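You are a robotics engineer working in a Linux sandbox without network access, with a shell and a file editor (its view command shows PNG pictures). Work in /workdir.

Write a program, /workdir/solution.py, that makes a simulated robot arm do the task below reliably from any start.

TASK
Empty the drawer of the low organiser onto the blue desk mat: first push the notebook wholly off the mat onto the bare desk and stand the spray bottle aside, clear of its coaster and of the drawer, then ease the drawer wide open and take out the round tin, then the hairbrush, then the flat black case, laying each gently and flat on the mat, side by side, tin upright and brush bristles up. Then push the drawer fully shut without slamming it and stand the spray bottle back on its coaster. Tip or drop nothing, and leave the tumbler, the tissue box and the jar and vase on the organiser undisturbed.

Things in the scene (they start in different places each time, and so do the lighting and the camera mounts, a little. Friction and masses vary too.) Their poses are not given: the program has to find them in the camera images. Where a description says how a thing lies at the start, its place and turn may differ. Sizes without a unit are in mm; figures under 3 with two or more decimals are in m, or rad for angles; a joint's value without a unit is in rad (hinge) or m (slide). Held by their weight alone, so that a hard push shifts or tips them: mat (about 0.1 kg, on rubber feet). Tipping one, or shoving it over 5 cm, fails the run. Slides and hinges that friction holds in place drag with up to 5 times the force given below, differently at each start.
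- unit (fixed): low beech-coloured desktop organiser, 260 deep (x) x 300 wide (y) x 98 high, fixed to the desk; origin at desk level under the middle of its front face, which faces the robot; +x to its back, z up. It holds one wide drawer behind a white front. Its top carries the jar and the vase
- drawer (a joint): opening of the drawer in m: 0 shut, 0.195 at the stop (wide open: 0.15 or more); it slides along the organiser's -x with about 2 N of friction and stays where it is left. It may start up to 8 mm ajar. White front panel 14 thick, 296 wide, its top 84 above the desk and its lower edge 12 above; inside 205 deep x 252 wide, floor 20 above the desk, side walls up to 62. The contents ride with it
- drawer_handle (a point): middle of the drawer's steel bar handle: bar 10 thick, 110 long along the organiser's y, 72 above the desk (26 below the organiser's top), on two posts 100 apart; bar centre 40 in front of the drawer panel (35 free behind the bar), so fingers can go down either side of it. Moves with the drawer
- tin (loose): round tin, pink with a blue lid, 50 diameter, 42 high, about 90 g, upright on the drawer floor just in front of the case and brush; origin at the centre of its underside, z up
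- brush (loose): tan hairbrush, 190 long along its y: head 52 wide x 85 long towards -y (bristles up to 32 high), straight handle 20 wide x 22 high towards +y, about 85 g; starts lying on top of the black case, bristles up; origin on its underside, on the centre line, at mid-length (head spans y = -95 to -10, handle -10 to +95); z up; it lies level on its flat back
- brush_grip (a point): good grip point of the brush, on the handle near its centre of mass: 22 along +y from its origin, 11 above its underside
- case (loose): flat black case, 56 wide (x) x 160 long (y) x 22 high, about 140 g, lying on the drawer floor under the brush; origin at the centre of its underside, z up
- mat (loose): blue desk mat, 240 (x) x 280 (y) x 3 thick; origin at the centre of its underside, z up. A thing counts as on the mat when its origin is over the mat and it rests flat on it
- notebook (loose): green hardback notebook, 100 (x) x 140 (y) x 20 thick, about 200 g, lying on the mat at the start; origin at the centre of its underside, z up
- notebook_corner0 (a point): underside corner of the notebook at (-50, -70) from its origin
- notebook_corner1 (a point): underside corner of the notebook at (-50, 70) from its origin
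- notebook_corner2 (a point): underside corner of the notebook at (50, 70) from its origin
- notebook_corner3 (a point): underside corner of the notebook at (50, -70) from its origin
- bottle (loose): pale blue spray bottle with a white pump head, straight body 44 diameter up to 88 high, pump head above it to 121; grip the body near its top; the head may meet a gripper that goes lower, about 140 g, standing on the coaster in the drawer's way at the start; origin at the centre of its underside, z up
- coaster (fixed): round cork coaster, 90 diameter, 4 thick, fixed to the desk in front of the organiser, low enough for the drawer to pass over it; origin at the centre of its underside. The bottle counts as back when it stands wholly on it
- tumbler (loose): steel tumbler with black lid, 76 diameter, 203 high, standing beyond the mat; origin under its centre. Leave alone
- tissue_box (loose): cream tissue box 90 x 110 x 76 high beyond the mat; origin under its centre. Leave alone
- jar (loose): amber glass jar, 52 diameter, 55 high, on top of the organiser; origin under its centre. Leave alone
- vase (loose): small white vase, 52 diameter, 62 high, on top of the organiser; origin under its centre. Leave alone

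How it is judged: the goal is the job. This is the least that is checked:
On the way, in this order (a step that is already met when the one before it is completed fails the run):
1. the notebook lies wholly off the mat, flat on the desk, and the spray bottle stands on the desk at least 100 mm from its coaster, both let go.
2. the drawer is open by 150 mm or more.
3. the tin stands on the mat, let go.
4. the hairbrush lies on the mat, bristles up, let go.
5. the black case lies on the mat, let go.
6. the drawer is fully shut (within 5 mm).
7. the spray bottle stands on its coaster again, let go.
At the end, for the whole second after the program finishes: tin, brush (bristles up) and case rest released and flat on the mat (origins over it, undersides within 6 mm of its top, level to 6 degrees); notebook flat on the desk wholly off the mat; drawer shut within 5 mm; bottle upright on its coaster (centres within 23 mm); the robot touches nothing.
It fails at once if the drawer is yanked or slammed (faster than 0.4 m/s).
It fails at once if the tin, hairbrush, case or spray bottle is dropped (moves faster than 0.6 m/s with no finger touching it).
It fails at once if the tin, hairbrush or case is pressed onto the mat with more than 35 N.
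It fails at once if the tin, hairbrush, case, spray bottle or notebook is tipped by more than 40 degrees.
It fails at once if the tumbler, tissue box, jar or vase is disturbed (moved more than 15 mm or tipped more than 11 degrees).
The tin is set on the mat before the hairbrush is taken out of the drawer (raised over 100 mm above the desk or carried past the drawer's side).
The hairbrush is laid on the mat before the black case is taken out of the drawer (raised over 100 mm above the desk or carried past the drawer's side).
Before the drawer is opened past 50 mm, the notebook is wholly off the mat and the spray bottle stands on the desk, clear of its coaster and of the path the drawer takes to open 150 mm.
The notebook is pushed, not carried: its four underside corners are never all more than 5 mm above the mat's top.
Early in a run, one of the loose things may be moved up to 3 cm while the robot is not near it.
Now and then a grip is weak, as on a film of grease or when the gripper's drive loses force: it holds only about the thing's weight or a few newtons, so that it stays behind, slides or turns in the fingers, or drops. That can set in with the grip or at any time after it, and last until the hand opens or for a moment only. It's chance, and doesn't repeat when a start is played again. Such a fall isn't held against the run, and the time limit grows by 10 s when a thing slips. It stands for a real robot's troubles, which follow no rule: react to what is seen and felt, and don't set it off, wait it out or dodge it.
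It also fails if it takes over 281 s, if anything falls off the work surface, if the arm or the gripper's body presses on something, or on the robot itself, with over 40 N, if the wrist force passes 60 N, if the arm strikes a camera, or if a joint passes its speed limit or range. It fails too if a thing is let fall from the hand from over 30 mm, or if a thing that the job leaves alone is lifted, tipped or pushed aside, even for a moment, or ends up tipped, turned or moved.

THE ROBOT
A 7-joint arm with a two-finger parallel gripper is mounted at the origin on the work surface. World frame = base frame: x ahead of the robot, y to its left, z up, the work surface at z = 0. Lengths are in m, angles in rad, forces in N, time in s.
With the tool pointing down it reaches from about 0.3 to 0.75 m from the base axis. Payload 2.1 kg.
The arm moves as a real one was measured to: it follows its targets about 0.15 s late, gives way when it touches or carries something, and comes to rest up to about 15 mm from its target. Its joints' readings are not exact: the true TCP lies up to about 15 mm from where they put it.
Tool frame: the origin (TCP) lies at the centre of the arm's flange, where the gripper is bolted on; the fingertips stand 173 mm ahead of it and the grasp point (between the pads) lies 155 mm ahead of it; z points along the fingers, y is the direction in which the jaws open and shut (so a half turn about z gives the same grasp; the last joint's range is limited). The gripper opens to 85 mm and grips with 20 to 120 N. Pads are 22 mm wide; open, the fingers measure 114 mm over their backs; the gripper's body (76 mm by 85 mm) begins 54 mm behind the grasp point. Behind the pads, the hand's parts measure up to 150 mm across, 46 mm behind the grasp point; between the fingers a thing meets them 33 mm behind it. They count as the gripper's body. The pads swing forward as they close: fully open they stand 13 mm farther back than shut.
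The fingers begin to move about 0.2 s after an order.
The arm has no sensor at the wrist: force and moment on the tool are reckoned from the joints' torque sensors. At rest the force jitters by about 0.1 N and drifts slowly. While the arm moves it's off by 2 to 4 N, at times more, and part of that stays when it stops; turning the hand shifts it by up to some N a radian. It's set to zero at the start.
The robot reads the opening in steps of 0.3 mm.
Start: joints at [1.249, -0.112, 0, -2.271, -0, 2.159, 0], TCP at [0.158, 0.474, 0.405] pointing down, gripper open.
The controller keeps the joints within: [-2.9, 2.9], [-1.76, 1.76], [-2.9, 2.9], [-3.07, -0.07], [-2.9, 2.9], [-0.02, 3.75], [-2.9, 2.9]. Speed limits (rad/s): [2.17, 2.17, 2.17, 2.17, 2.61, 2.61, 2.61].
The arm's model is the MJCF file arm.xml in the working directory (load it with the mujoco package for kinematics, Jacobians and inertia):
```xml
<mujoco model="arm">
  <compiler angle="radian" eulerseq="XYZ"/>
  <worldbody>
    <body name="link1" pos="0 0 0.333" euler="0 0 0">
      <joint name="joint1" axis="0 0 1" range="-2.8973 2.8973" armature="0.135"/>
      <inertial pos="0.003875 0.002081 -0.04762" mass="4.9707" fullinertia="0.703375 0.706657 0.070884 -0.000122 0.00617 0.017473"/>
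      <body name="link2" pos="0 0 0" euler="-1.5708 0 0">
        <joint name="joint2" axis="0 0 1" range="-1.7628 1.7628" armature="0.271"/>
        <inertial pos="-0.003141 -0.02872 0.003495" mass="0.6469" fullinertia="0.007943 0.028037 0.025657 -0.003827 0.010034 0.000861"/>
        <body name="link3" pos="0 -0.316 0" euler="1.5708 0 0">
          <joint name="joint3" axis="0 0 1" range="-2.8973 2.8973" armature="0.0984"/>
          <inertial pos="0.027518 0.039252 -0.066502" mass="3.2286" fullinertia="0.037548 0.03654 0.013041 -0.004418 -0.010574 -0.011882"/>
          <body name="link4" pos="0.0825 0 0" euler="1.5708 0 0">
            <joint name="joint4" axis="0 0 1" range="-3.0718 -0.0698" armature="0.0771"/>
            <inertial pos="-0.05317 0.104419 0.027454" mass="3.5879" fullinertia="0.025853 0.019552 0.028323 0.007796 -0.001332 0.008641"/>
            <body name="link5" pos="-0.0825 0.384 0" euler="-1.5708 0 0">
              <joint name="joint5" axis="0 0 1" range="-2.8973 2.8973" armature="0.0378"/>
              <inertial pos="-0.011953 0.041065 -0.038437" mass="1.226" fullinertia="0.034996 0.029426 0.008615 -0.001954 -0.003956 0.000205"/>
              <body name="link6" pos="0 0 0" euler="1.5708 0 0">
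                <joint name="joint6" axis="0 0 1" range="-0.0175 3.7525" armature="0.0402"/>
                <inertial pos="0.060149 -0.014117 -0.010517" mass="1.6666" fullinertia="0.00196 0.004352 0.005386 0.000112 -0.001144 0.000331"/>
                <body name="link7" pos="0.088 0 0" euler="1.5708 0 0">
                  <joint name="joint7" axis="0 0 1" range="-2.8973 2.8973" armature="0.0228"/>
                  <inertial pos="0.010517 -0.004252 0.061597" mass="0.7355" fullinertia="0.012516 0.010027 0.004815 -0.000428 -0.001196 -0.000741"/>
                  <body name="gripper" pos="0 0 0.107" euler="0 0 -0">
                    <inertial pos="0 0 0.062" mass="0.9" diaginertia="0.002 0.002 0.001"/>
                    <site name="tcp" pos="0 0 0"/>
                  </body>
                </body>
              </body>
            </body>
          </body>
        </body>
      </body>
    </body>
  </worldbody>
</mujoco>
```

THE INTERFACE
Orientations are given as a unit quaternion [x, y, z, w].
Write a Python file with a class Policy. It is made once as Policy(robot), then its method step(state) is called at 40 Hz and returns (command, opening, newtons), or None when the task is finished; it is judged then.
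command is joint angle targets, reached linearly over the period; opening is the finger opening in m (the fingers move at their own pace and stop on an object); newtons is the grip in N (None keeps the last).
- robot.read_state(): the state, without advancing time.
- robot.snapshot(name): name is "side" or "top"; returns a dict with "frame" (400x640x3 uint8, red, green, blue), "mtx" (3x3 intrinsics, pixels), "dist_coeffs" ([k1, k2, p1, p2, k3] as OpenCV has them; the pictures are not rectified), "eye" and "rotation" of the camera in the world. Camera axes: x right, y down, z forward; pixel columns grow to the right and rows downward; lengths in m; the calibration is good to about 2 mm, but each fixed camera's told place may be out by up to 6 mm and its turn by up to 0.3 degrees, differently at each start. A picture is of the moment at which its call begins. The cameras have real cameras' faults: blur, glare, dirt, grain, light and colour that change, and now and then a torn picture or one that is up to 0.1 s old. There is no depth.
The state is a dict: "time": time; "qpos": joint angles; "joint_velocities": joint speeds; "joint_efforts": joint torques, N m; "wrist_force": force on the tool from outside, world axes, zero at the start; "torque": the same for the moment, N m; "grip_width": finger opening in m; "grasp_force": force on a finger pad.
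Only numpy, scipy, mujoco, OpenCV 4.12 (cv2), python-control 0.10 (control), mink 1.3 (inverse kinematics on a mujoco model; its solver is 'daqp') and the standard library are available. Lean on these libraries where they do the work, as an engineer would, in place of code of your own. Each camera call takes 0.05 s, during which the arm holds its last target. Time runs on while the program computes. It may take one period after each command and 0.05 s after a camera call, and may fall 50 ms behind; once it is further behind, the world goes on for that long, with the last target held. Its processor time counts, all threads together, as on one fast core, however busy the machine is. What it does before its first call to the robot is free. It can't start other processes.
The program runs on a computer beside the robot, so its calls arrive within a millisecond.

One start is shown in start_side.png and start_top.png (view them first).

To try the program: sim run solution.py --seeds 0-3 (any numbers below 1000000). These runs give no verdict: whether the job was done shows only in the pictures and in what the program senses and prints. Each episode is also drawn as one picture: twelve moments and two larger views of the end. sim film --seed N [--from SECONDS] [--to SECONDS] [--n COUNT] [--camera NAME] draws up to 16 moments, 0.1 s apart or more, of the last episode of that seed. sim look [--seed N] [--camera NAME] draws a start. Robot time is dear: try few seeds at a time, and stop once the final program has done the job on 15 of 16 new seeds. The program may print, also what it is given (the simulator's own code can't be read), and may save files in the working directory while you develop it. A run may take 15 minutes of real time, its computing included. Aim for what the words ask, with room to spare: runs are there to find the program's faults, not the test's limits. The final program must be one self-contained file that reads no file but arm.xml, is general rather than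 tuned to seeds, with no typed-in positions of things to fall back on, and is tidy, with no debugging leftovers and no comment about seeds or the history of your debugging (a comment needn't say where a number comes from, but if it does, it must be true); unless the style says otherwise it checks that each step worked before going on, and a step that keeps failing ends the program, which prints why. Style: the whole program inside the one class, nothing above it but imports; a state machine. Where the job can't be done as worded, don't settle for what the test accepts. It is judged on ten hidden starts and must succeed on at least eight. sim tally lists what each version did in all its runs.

View /workdir/start_side.png

View /workdir/start_top.png

```bash
cd /workdir; ls -la; sim --help; sim run --help; sim look --help; sim film --help; nproc; python3 -c "import matplotlib; print(matplotlib.__version__)"; pip list 2>/dev/null
```

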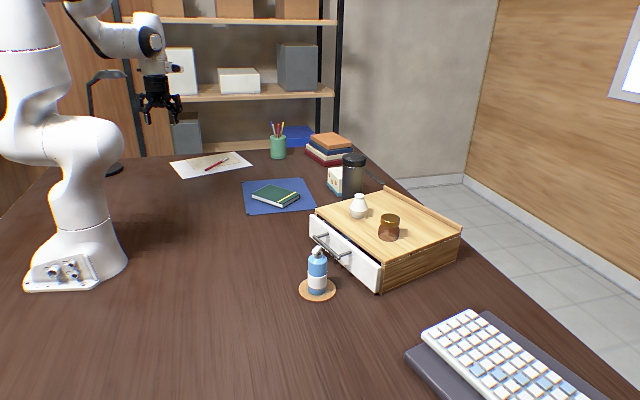

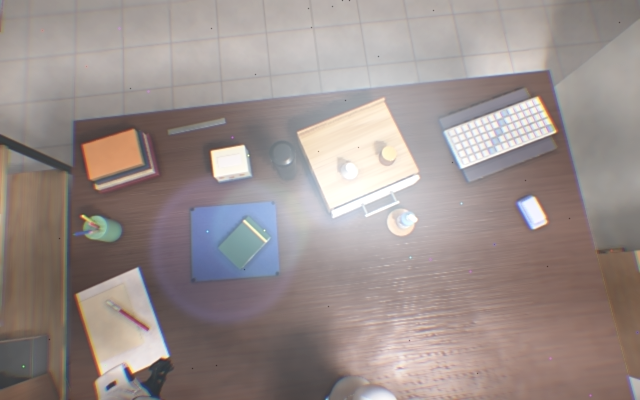

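```text
total 636
drwxr-xr-x  3 agent agent   4096 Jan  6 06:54 .
drwxr-xr-x 23 root  root    4096 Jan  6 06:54 ..
-rw-r--r--  1 agent agent   2530 Jan  1  1970 arm.xml
drwxr-xr-x  2 agent agent   4096 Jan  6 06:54 pics
-rw-r--r--  1 agent agent 365340 Jan  1  1970 start_side.png
-rw-r--r--  1 agent agent 265037 Jan  1  1970 start_top.png
usage: sim [-h] {run,look,film,tally} ...

positional arguments:
  {run,look,film,tally}

options:
  -h, --help            show this help message and exit
usage: sim run [-h] [--seeds SEEDS] [--film] program

positional arguments:
  program

options:
  -h, --help     show this help message and exit
  --seeds SEEDS
  --film
usage: sim look [-h] [--seed SEED] [--camera CAMERA]

options:
  -h, --help       show this help message and exit
  --seed SEED
  --camera CAMERA
usage: sim film [-h] [--seed SEED] [--from START] [--to STOP] [--n N]
                [--camera CAMERA]

options:
  -h, --help       show this help message and exit
  --seed SEED
  --from START
  --to STOP
  --n N
  --camera CAMERA
4
3.11.2
```

```bash
cd /workdir; ls pics; for s in 1 2 3; do sim look --seed $s; done; sim look --seed 1 --camera top; ls -la pics; sim tally
```

```text
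picture: /workdir/pics/look_1.png
picture: /workdir/pics/look_2.png
picture: /workdir/pics/look_3.png
picture: /workdir/pics/look_4.png
total 1420
drwxr-xr-x 2 agent agent   4096 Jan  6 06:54 .
drwxr-xr-x 4 agent agent   4096 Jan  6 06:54 ..
-rw-r--r-- 1 agent agent 367896 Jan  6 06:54 look_1.png
-rw-r--r-- 1 agent agent 386185 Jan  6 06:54 look_2.png
-rw-r--r-- 1 agent agent 417582 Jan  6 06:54 look_3.png
-rw-r--r-- 1 agent agent 269938 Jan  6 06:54 look_4.png
no runs yet
```

View /workdir/pics/look_1.png

View /workdir/pics/look_2.png

View /workdir/pics/look_3.png

View /workdir/pics/look_4.png

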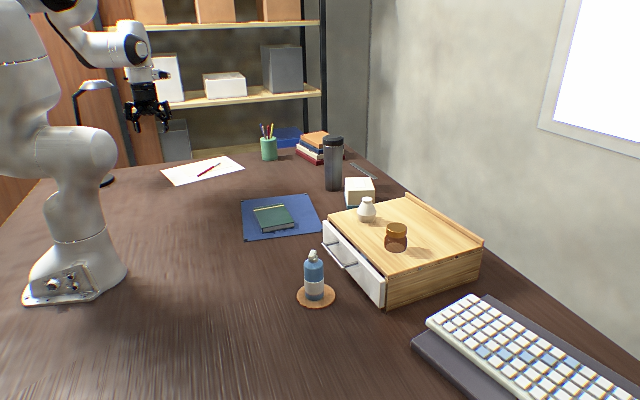

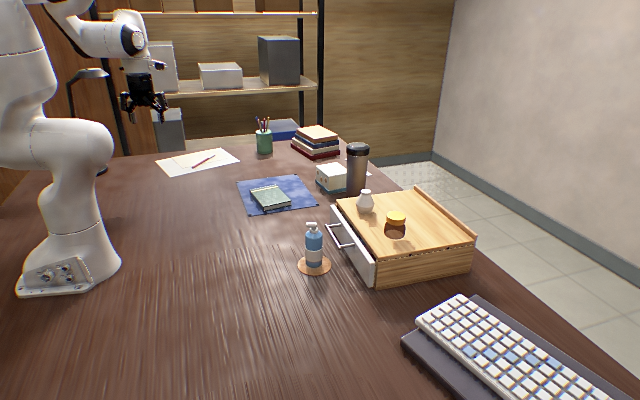

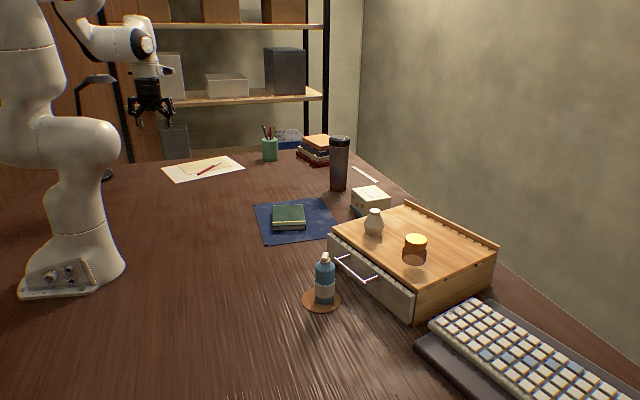

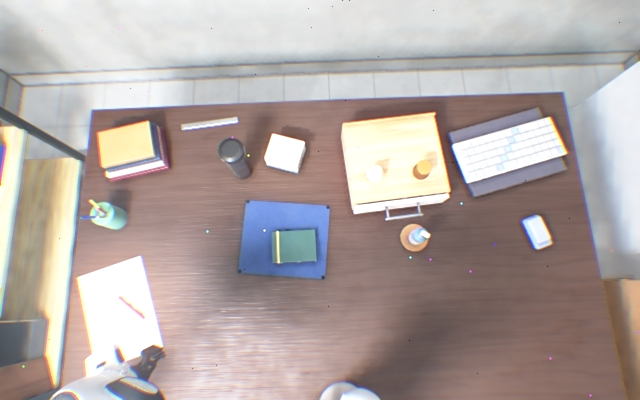

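```bash
cd /workdir; mkdir -p dev data; cat > dev/cap.py <<'E'
import numpy as np, pickle, os, time
class Policy:
    def __init__(s, robot):
        s.r=robot
    def step(s, st):
        d={'top':[], 'side':[], 'st':st}
        for i in range(5):
            for c in ('top','side'):
                d[c].append(s.r.snapshot(c))
        n=len(os.listdir('/workdir/data'))
        fn='/workdir/data/start_%d.pkl'%(int(abs(d['top'][0]['eye'][0])*1e7))
        pickle.dump(d,open(fn,'wb'))
        print(fn, os.getcwd())
        for c in ('top','side'):
            print({k:np.round(v,4).tolist() for k,v in d[c][0].items() if k!='frame'})
        print(st)
        return None
E
time sim run dev/cap.py --seeds 0-3; ls -la data pics
```

```text
seed 0: ran (1.8 s)
  peaks (forces smoothed over 0.04 s; joint_speed as a share of its limit): {'wrist_N': 0.1, 'joint_speed': 0.0}
  printed:
    /workdir/data/start_3522318.pkl /workdir
    {'mtx': [[391.42, 0.0, 319.06], [0.0, 390.97, 198.53], [0.0, 0.0, 1.0]], 'dist_coeffs': [-0.0547, 0.0615, 0.0004, 0.0008, -0.0205], 'eye': [0.3522, 0.0421, 1.2418], 'rotation': [-0.6942, 0.7109, -0.0802, 0.08]}
    {'mtx': [[381.4611, 0.0, 319.5], [0.0, 381.4611, 199.5], [0.0, 0.0, 1.0]], 'dist_coeffs': [-0.0, 0.0, 0.0, 0.0, 0.0], 'eye': [0.2984, -0.9426, 0.5683], 'rotation': [0.8337, -0.13, 0.0876, -0.5295]}
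    {'time': 0.0, 'qpos': array([ 1.24899063e+00, -1.08290000e-01,  1.75134867e-05, -2.27033818e+00,
           -2.65717159e-07,  2.15916086e+00,  1.70704073e-05]), 'joint_velocities': array([-0.00188296, -0.00118158, -0.00132065, -0.00042201,  0.00107001,
            0.00298576,  0.00042075]), 'joint_efforts': array([-4.15800992e-03, -2.69710488e+01, -8.96050008e-02,  2.27944218e+01,
            5.74754242e-01,  2.51848579e+00, -5.06176653e-02]), 'wrist_force': array([0., 0., 0.]), 'torque': array([-0.00377467, -0.00244159, -0.0056777 ]), 'grasp_force': 0.0, 'grip_width': 0.08526399999999999}
seed 1: ran (1.8 s)
  peaks (forces smoothed over 0.04 s; joint_speed as a share of its limit): {'wrist_N': 0.1, 'joint_speed': 0.0}
  printed:
    /workdir/data/start_3347258.pkl /workdir
    {'mtx': [[391.42, 0.0, 319.06], [0.0, 390.97, 198.53], [0.0, 0.0, 1.0]], 'dist_coeffs': [-0.0547, 0.0615, 0.0004, 0.0008, -0.0205], 'eye': [0.3347, 0.0527, 1.2628], 'rotation': [-0.6884, 0.7158, -0.0807, 0.0846]}
    {'mtx': [[381.4611, 0.0, 319.5], [0.0, 381.4611, 199.5], [0.0, 0.0, 1.0]], 'dist_coeffs': [-0.0, 0.0, 0.0, 0.0, 0.0], 'eye': [0.2979, -0.9282, 0.5827], 'rotation': [0.835, -0.1454, 0.0766, -0.5251]}
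    {'time': 0.0, 'qpos': array([ 1.24900168e+00, -1.08279878e-01,  2.11121393e-06, -2.27034918e+00,
            2.85416491e-06,  2.15919008e+00, -4.75947948e-06]), 'joint_velocities': array([-0.00159573, -0.0004521 ,  0.00242692,  0.00127728,  0.00131658,
            0.00149478,  0.0009835 ]), 'joint_efforts': array([-3.58217190e-03, -2.69667640e+01, -8.75451500e-02,  2.27995224e+01,
            5.78571071e-01,  2.52013145e+00, -5.06847534e-02]), 'wrist_force': array([0., 0., 0.]), 'torque': array([ 0.00560281, -0.01281896,  0.00379262]), 'grasp_force': 0.0, 'grip_width': 0.08526399999999999}
seed 2: ran (1.8 s)
  peaks (forces smoothed over 0.04 s; joint_speed as a share of its limit): {'wrist_N': 0.1, 'joint_speed': 0.0}
  printed:
    /workdir/data/start_3461552.pkl /workdir
    {'mtx': [[391.42, 0.0, 319.06], [0.0, 390.97, 198.53], [0.0, 0.0, 1.0]], 'dist_coeffs': [-0.0547, 0.0615, 0.0004, 0.0008, -0.0205], 'eye': [0.3462, 0.0697, 1.2682], 'rotation': [-0.6694, 0.7339, -0.0862, 0.0768]}
    {'mtx': [[381.4611, 0.0, 319.5], [0.0, 381.4611, 199.5], [0.0, 0.0, 1.0]], 'dist_coeffs': [-0.0, 0.0, 0.0, 0.0, 0.0], 'eye': [0.2942, -0.9243, 0.6045], 'rotation': [0.8418, -0.1374, 0.0911, -0.5141]}
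    {'time': 0.0, 'qpos': array([ 1.24901654e+00, -1.08279500e-01,  9.21446774e-06, -2.27033921e+00,
           -9.16178022e-06,  2.15919894e+00,  2.60089274e-06]), 'joint_velocities': array([ 0.00130577,  0.00033162,  0.00148326, -0.00185402,  0.0010741 ,
            0.00049252,  0.00037631]), 'joint_efforts': array([-4.23530902e-03, -2.69706969e+01, -9.39490951e-02,  2.27943751e+01,
            5.75928104e-01,  2.51877659e+00, -5.52523342e-02]), 'wrist_force': array([0., 0., 0.]), 'torque': array([ 0.00141105,  0.00736153, -0.00400936]), 'grasp_force': 0.0, 'grip_width': 0.08526399999999999}
seed 3: ran (1.8 s)
  peaks (forces smoothed over 0.04 s; joint_speed as a share of its limit): {'wrist_N': 0.1, 'joint_speed': 0.0}
  printed:
    /workdir/data/start_3591849.pkl /workdir
    {'mtx': [[391.42, 0.0, 319.06], [0.0, 390.97, 198.53], [0.0, 0.0, 1.0]], 'dist_coeffs': [-0.0547, 0.0615, 0.0004, 0.0008, -0.0205], 'eye': [0.3592, 0.0529, 1.2691], 'rotation': [0.7339, -0.6718, 0.0706, -0.0713]}
    {'mtx': [[381.4611, 0.0, 319.5], [0.0, 381.4611, 199.5], [0.0, 0.0, 1.0]], 'dist_coeffs': [-0.0, 0.0, 0.0, 0.0, 0.0], 'eye': [0.2779, -0.9187, 0.569], 'rotation': [0.8335, -0.1347, 0.092, -0.5279]}
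    {'time': 0.0, 'qpos': array([ 1.24900583e+00, -1.08281487e-01, -1.81652409e-06, -2.27034047e+00,
            1.77186354e-05,  2.15918426e+00,  6.08347816e-06]), 'joint_velocities': array([ 2.80448415e-04,  7.19290476e-04, -8.15204013e-05, -1.39667546e-03,
            1.22450235e-04, -1.19137459e-03,  1.20157491e-04]), 'joint_efforts': array([ 1.14861294e-04, -2.69688672e+01, -9.17120578e-02,  2.27904620e+01,
            5.75816707e-01,  2.52126359e+00, -4.97905012e-02]), 'wrist_force': array([0., 0., 0.]), 'torque': array([-0.00372891, -0.00518386, -0.00792702]), 'grasp_force': 0.0, 'grip_width': 0.08526399999999999}
4 run
data:
total 30040
drwxr-xr-x 2 agent agent    4096 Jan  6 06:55 .
drwxr-xr-x 6 agent agent    4096 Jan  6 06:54 ..
-rw-r--r-- 1 agent agent 7684235 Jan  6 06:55 start_3347258.pkl
-rw-r--r-- 1 agent agent 7684235 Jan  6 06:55 start_3461552.pkl
-rw-r--r-- 1 agent agent 7684235 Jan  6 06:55 start_3522318.pkl
-rw-r--r-- 1 agent agent 7684235 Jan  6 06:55 start_3591849.pkl

pics:
total 1420
drwxr-xr-x 2 agent agent   4096 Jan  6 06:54 .
drwxr-xr-x 6 agent agent   4096 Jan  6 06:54 ..
-rw-r--r-- 1 agent agent 367896 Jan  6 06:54 look_1.png
-rw-r--r-- 1 agent agent 386185 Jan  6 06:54 look_2.png
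-rw-r--r-- 1 agent agent 417582 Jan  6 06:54 look_3.png
-rw-r--r-- 1 agent agent 269938 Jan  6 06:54 look_4.png

real	0m7.470s
user	0m0.025s
sys	0m0.008s
```

```bash
cd /workdir; sim run dev/cap.py --seeds 4-23 | grep -E "^seed|pkl" > dev/cap.log; cat > dev/ren.py <<'E'
import re,os
L=open('dev/cap.log').read().split('\n')
m={0:'3522318',1:'3347258',2:'3461552',3:'3591849'}
for i in range(0,len(L)-1,2):
    m[int(re.search(r'seed (\d+)',L[i])[1])]=re.search(r'start_(\d+)',L[i+1])[1]
for s,k in m.items(): os.rename(f'data/start_{k}.pkl',f'data/s{s}.pkl')
E
python3 dev/ren.py; cat > dev/mont.py <<'E'
import pickle,cv2,numpy as np
for cam,box in (('top',(150,70,510,330)),('side',(190,110,550,370))):
  for part in range(2):
    ims=[]
    for s in range(12*part,12*part+12):
        d=pickle.load(open(f'data/s{s}.pkl','rb'))
        im=d[cam][0]['frame'][box[1]:box[3],box[0]:box[2],::-1].copy()
        im=cv2.resize(im,None,fx=1.35,fy=1.35,interpolation=cv2.INTER_CUBIC)
        cv2.putText(im,str(s),(5,20),0,.7,(0,0,255),2); ims.append(im)
    cv2.imwrite(f'pics/m_{cam}{part}.png',np.vstack([np.hstack(ims[i*4:i*4+4]) for i in range(3)]))
E
python3 dev/mont.py; ls -la . 
```

View /workdir/pics/m_top0.png

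View /workdir/pics/m_top1.png

View /workdir/pics/m_side0.png

View /workdir/pics/m_side1.png

```text
total 648
drwxr-xr-x  6 agent agent   4096 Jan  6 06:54 .
drwxr-xr-x 23 root  root    4096 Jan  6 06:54 ..
drwxr-xr-x  3 agent agent   4096 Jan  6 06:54 .config
-rw-r--r--  1 agent agent   2530 Jan  1  1970 arm.xml
drwxr-xr-x  2 agent agent   4096 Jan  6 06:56 data
drwxr-xr-x  2 agent agent   4096 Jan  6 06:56 dev
drwxr-xr-x  2 agent agent   4096 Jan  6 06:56 pics
-rw-r--r--  1 agent agent 365340 Jan  1  1970 start_side.png
-rw-r--r--  1 agent agent 265037 Jan  1  1970 start_top.png
```

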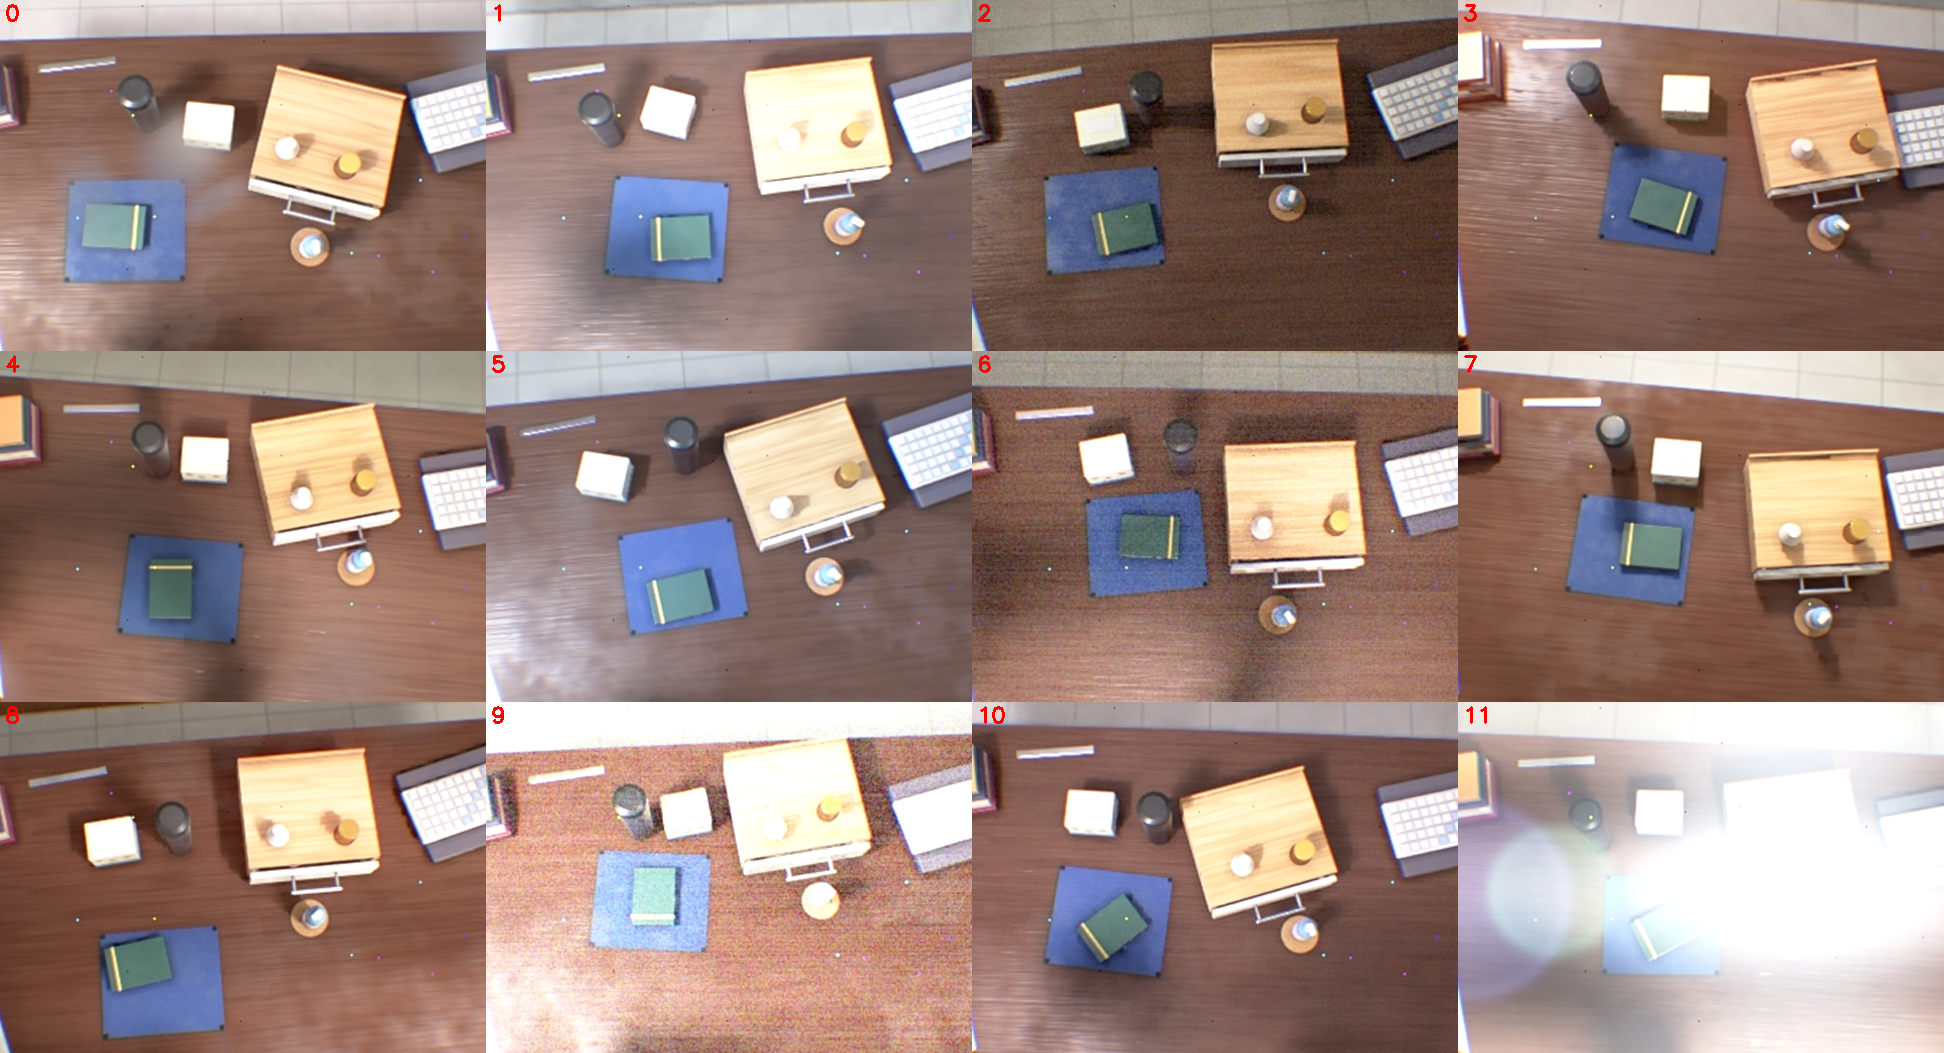

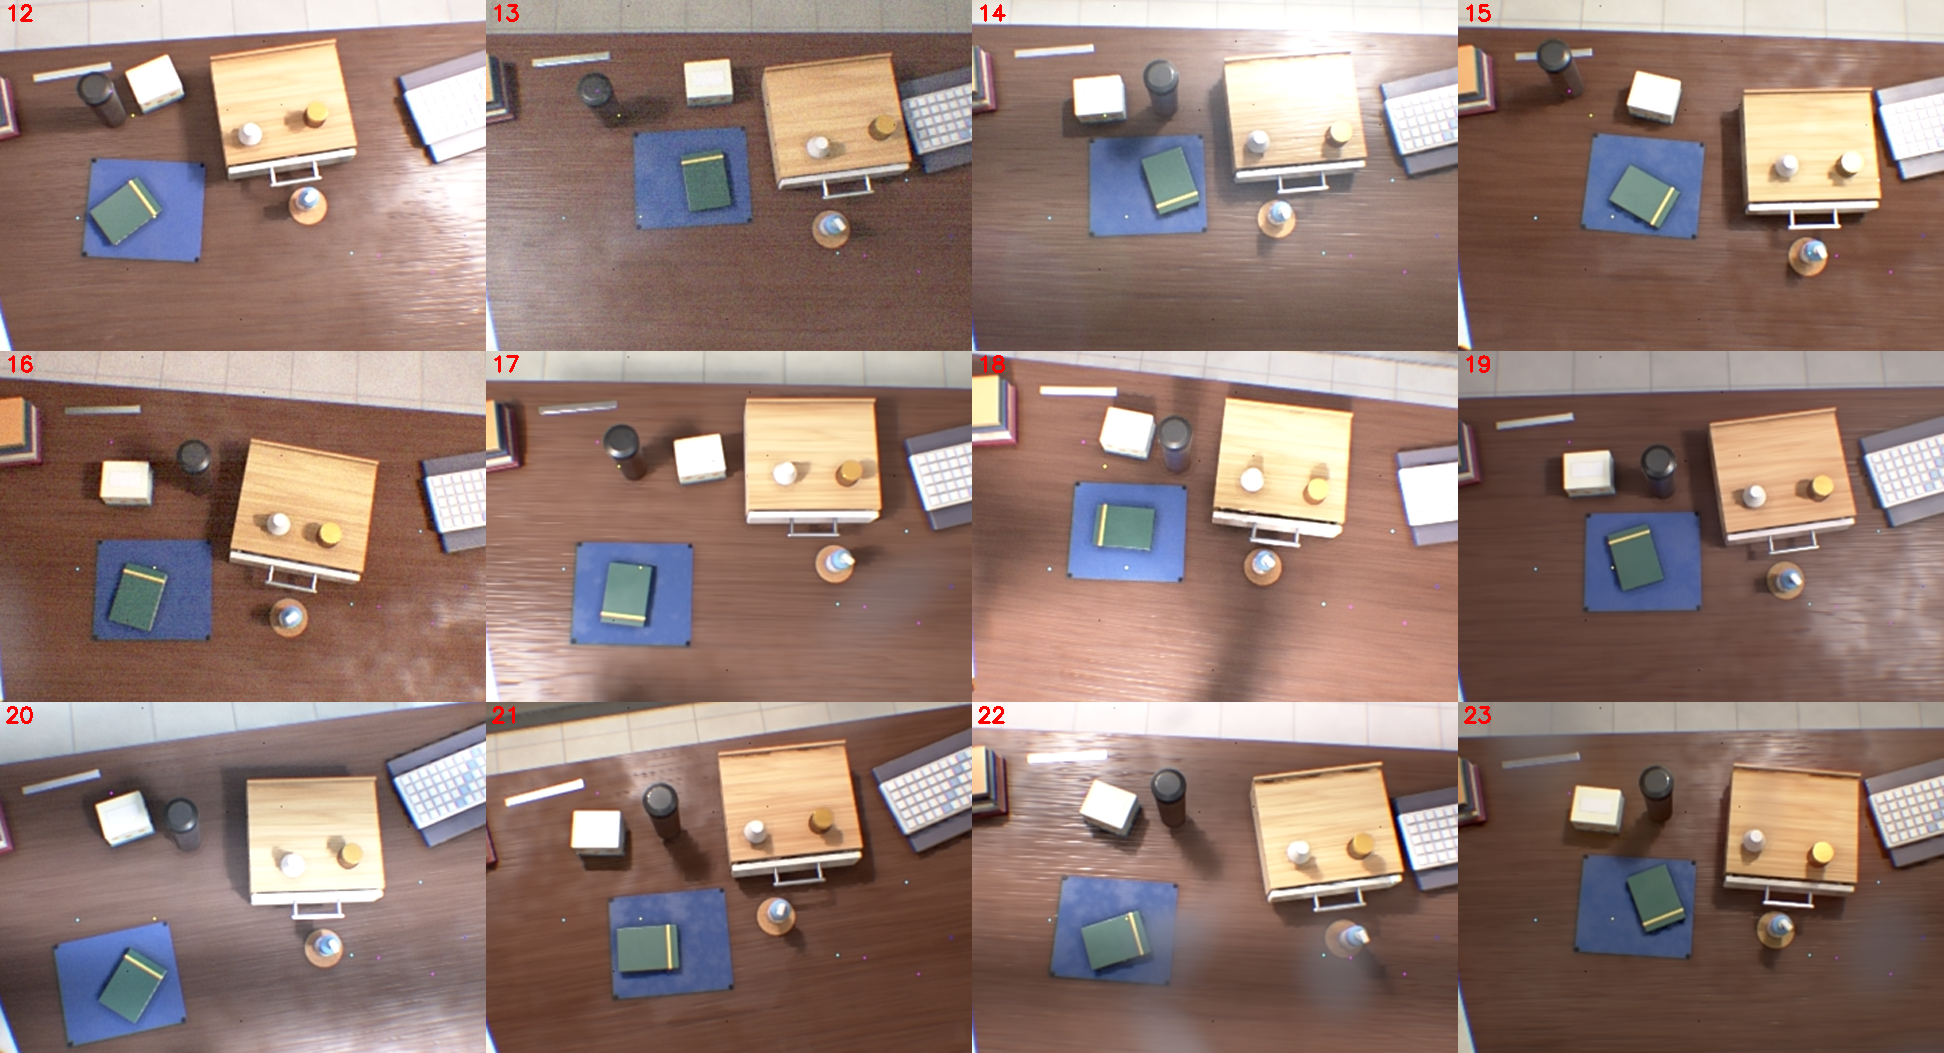

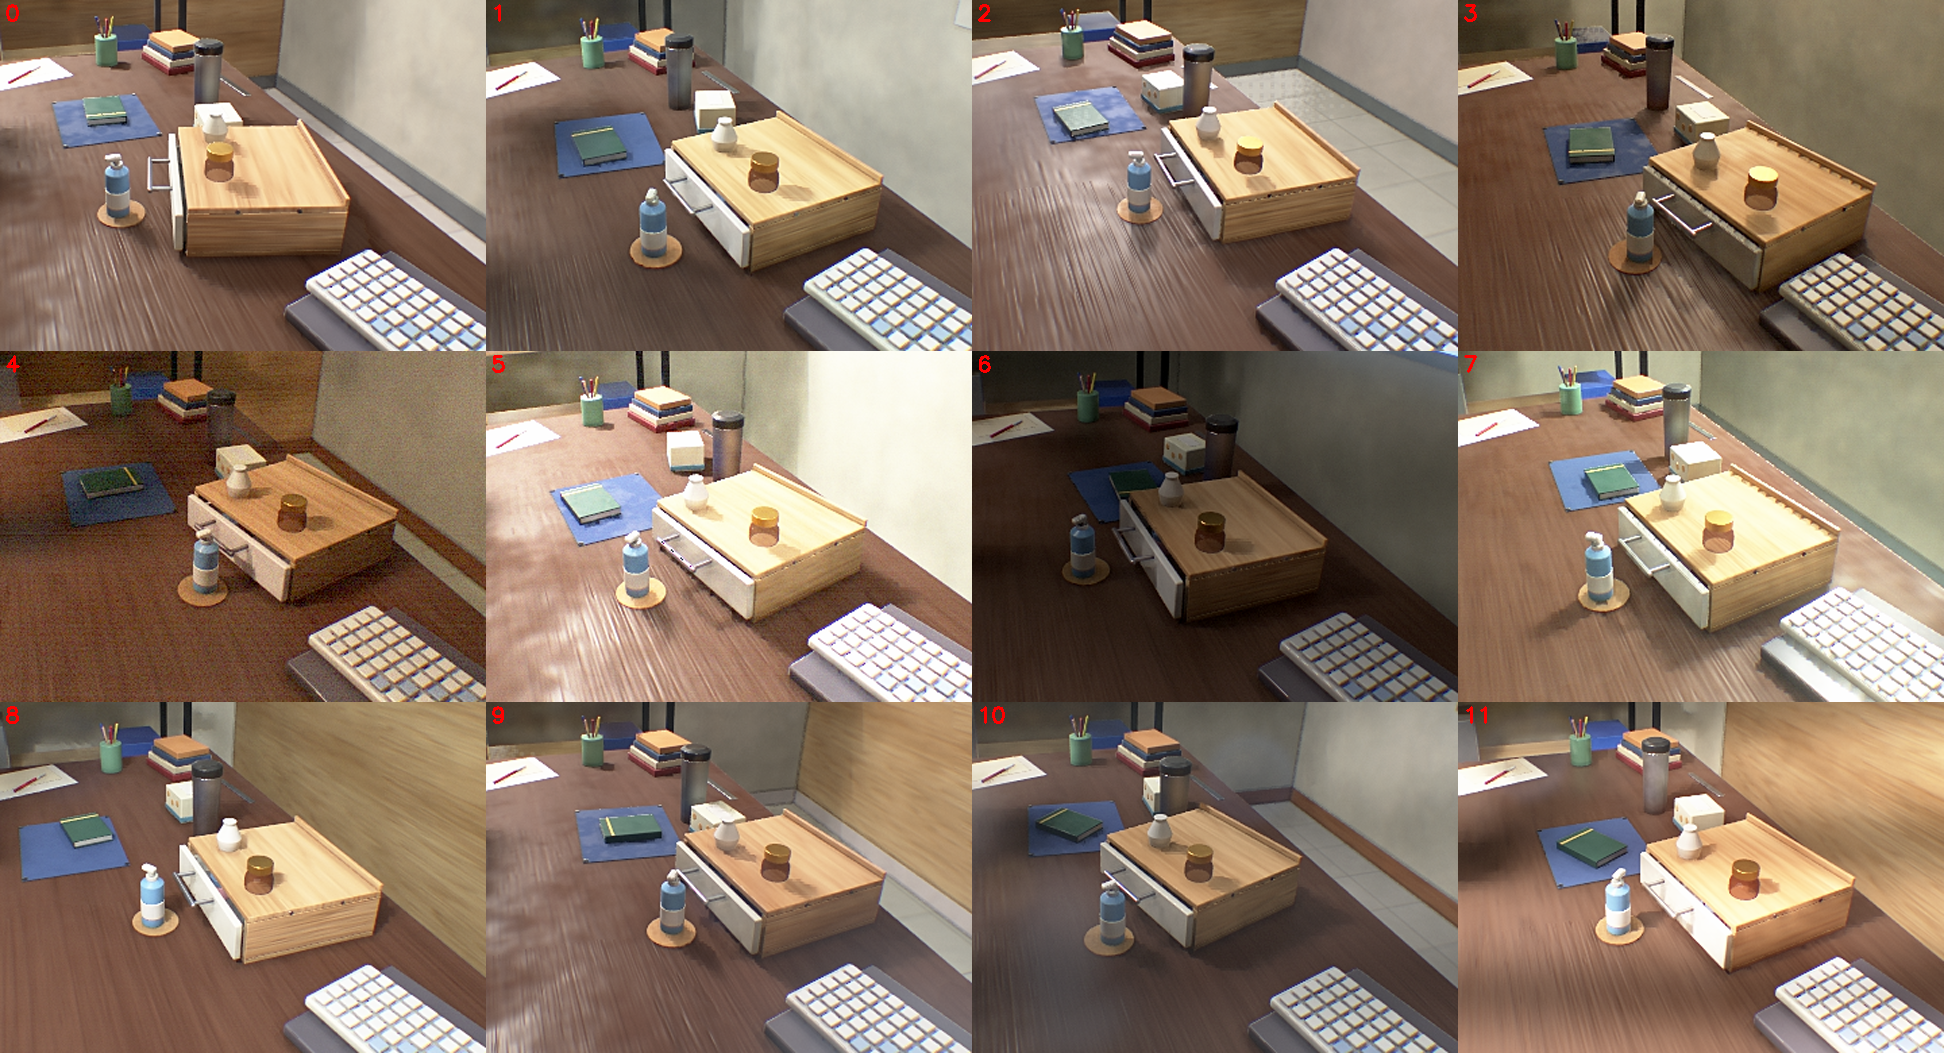

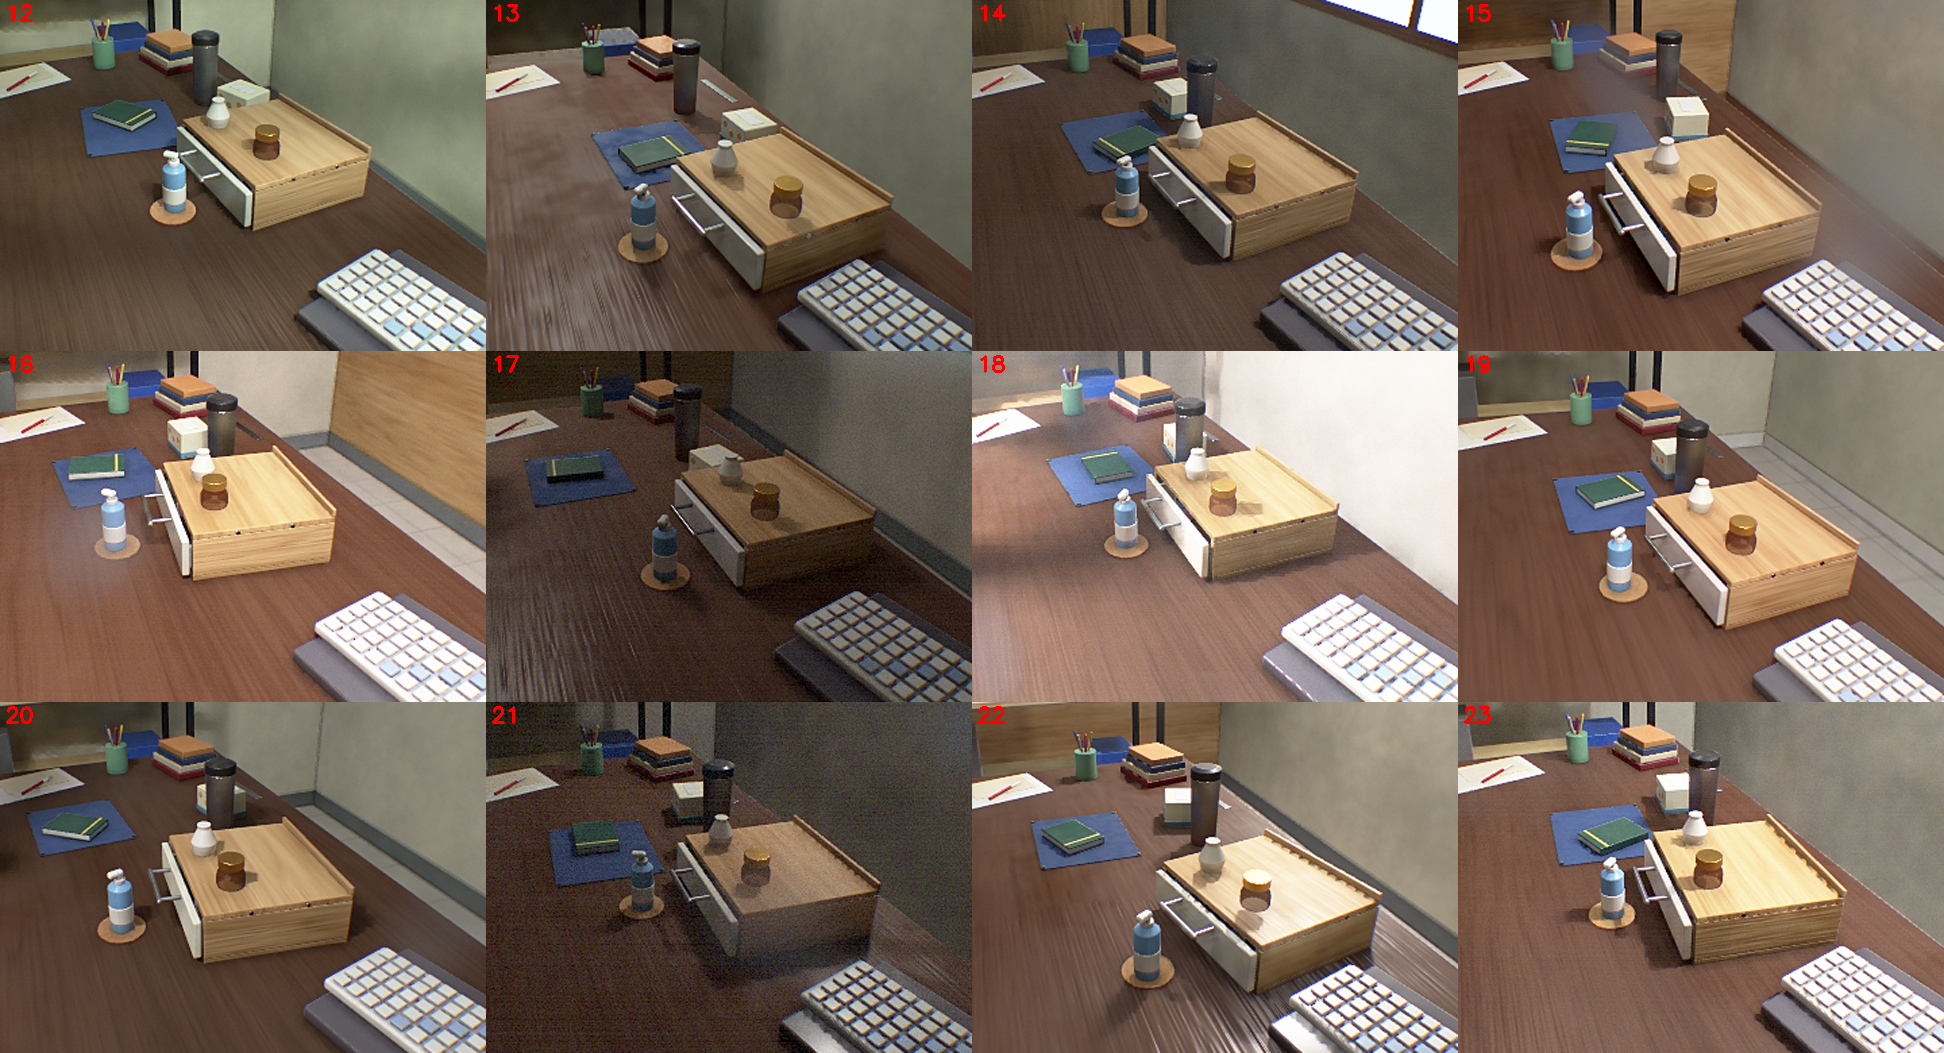

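```bash
cd /workdir; cat > dev/z.py <<'E'
import pickle,cv2,numpy as np
ims=[]
for s,cam,box in ((8,'side',(280,170,490,320)),(8,'top',(280,95,490,255)),(22,'side',(280,190,510,340)),(17,'top',(300,95,510,255))):
    d=pickle.load(open(f'data/s{s}.pkl','rb'))
    im=np.median([f['frame'] for f in d[cam]],0).astype(np.uint8)[box[1]:box[1]+160,box[0]:box[0]+220,::-1]
    ims.append(cv2.resize(im,None,fx=4.3,fy=4.3,interpolation=cv2.INTER_CUBIC))
cv2.imwrite('pics/z.png',np.vstack([np.hstack(ims[:2]),np.hstack(ims[2:])]))
for s in range(24):
    d=pickle.load(open(f'data/s{s}.pkl','rb'))
    print(s,[[int(f['frame'].mean()) for f in d[c]] for c in ('top','side')],[round(float(np.median(np.std([f['frame'][150:300,200:450] for f in d[c]],0))),1) for c in ('top','side')])
E
python3 dev/z.py
```

View /workdir/pics/z.png

```text
0 [[145, 124, 150, 145, 145], [128, 128, 128, 128, 128]] [8.9, 0.7]
1 [[168, 168, 171, 168, 168], [135, 134, 133, 134, 135]] [1.2, 2.5]
2 [[96, 127, 134, 127, 127], [120, 120, 120, 120, 120]] [12.2, 0.7]
3 [[118, 96, 130, 126, 107], [91, 91, 91, 91, 91]] [12.0, 1.4]
4 [[135, 135, 135, 147, 135], [92, 91, 91, 92, 92]] [5.0, 7.2]
5 [[142, 148, 146, 164, 181], [174, 174, 174, 174, 174]] [15.2, 2.6]
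6 [[137, 137, 137, 137, 137], [66, 66, 66, 66, 66]] [5.6, 3.3]
7 [[134, 136, 136, 136, 160], [147, 147, 147, 146, 145]] [10.2, 2.7]
8 [[113, 121, 111, 101, 110], [124, 124, 124, 124, 124]] [7.2, 1.2]
9 [[196, 196, 172, 196, 196], [114, 114, 114, 114, 114]] [13.8, 1.3]
10 [[137, 137, 140, 137, 122], [104, 102, 100, 100, 102]] [5.6, 5.7]
11 [[207, 205, 180, 204, 204], [141, 136, 133, 137, 142]] [12.4, 16.9]
12 [[153, 153, 159, 163, 153], [109, 110, 108, 106, 106]] [4.5, 7.0]
13 [[115, 116, 121, 117, 121], [83, 83, 83, 83, 83]] [4.6, 0.8]
14 [[140, 125, 140, 116, 141], [97, 97, 97, 97, 97]] [15.7, 1.9]
15 [[133, 133, 141, 133, 119], [105, 104, 104, 104, 105]] [6.3, 1.9]
16 [[131, 183, 154, 154, 154], [130, 130, 130, 130, 130]] [16.0, 1.8]
17 [[137, 142, 140, 116, 141], [68, 68, 68, 68, 68]] [9.9, 4.2]
18 [[179, 203, 212, 187, 203], [177, 177, 177, 177, 177]] [15.1, 2.3]
19 [[111, 143, 127, 179, 121], [120, 120, 120, 120, 120]] [22.3, 0.8]
20 [[148, 134, 157, 145, 148], [99, 99, 99, 99, 99]] [22.1, 0.8]
21 [[108, 135, 134, 134, 135], [68, 68, 68, 68, 68]] [9.7, 5.9]
22 [[140, 184, 136, 142, 139], [113, 113, 113, 112, 113]] [23.1, 1.0]
23 [[92, 123, 137, 123, 123], [123, 123, 124, 123, 122]] [13.2, 2.7]
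```

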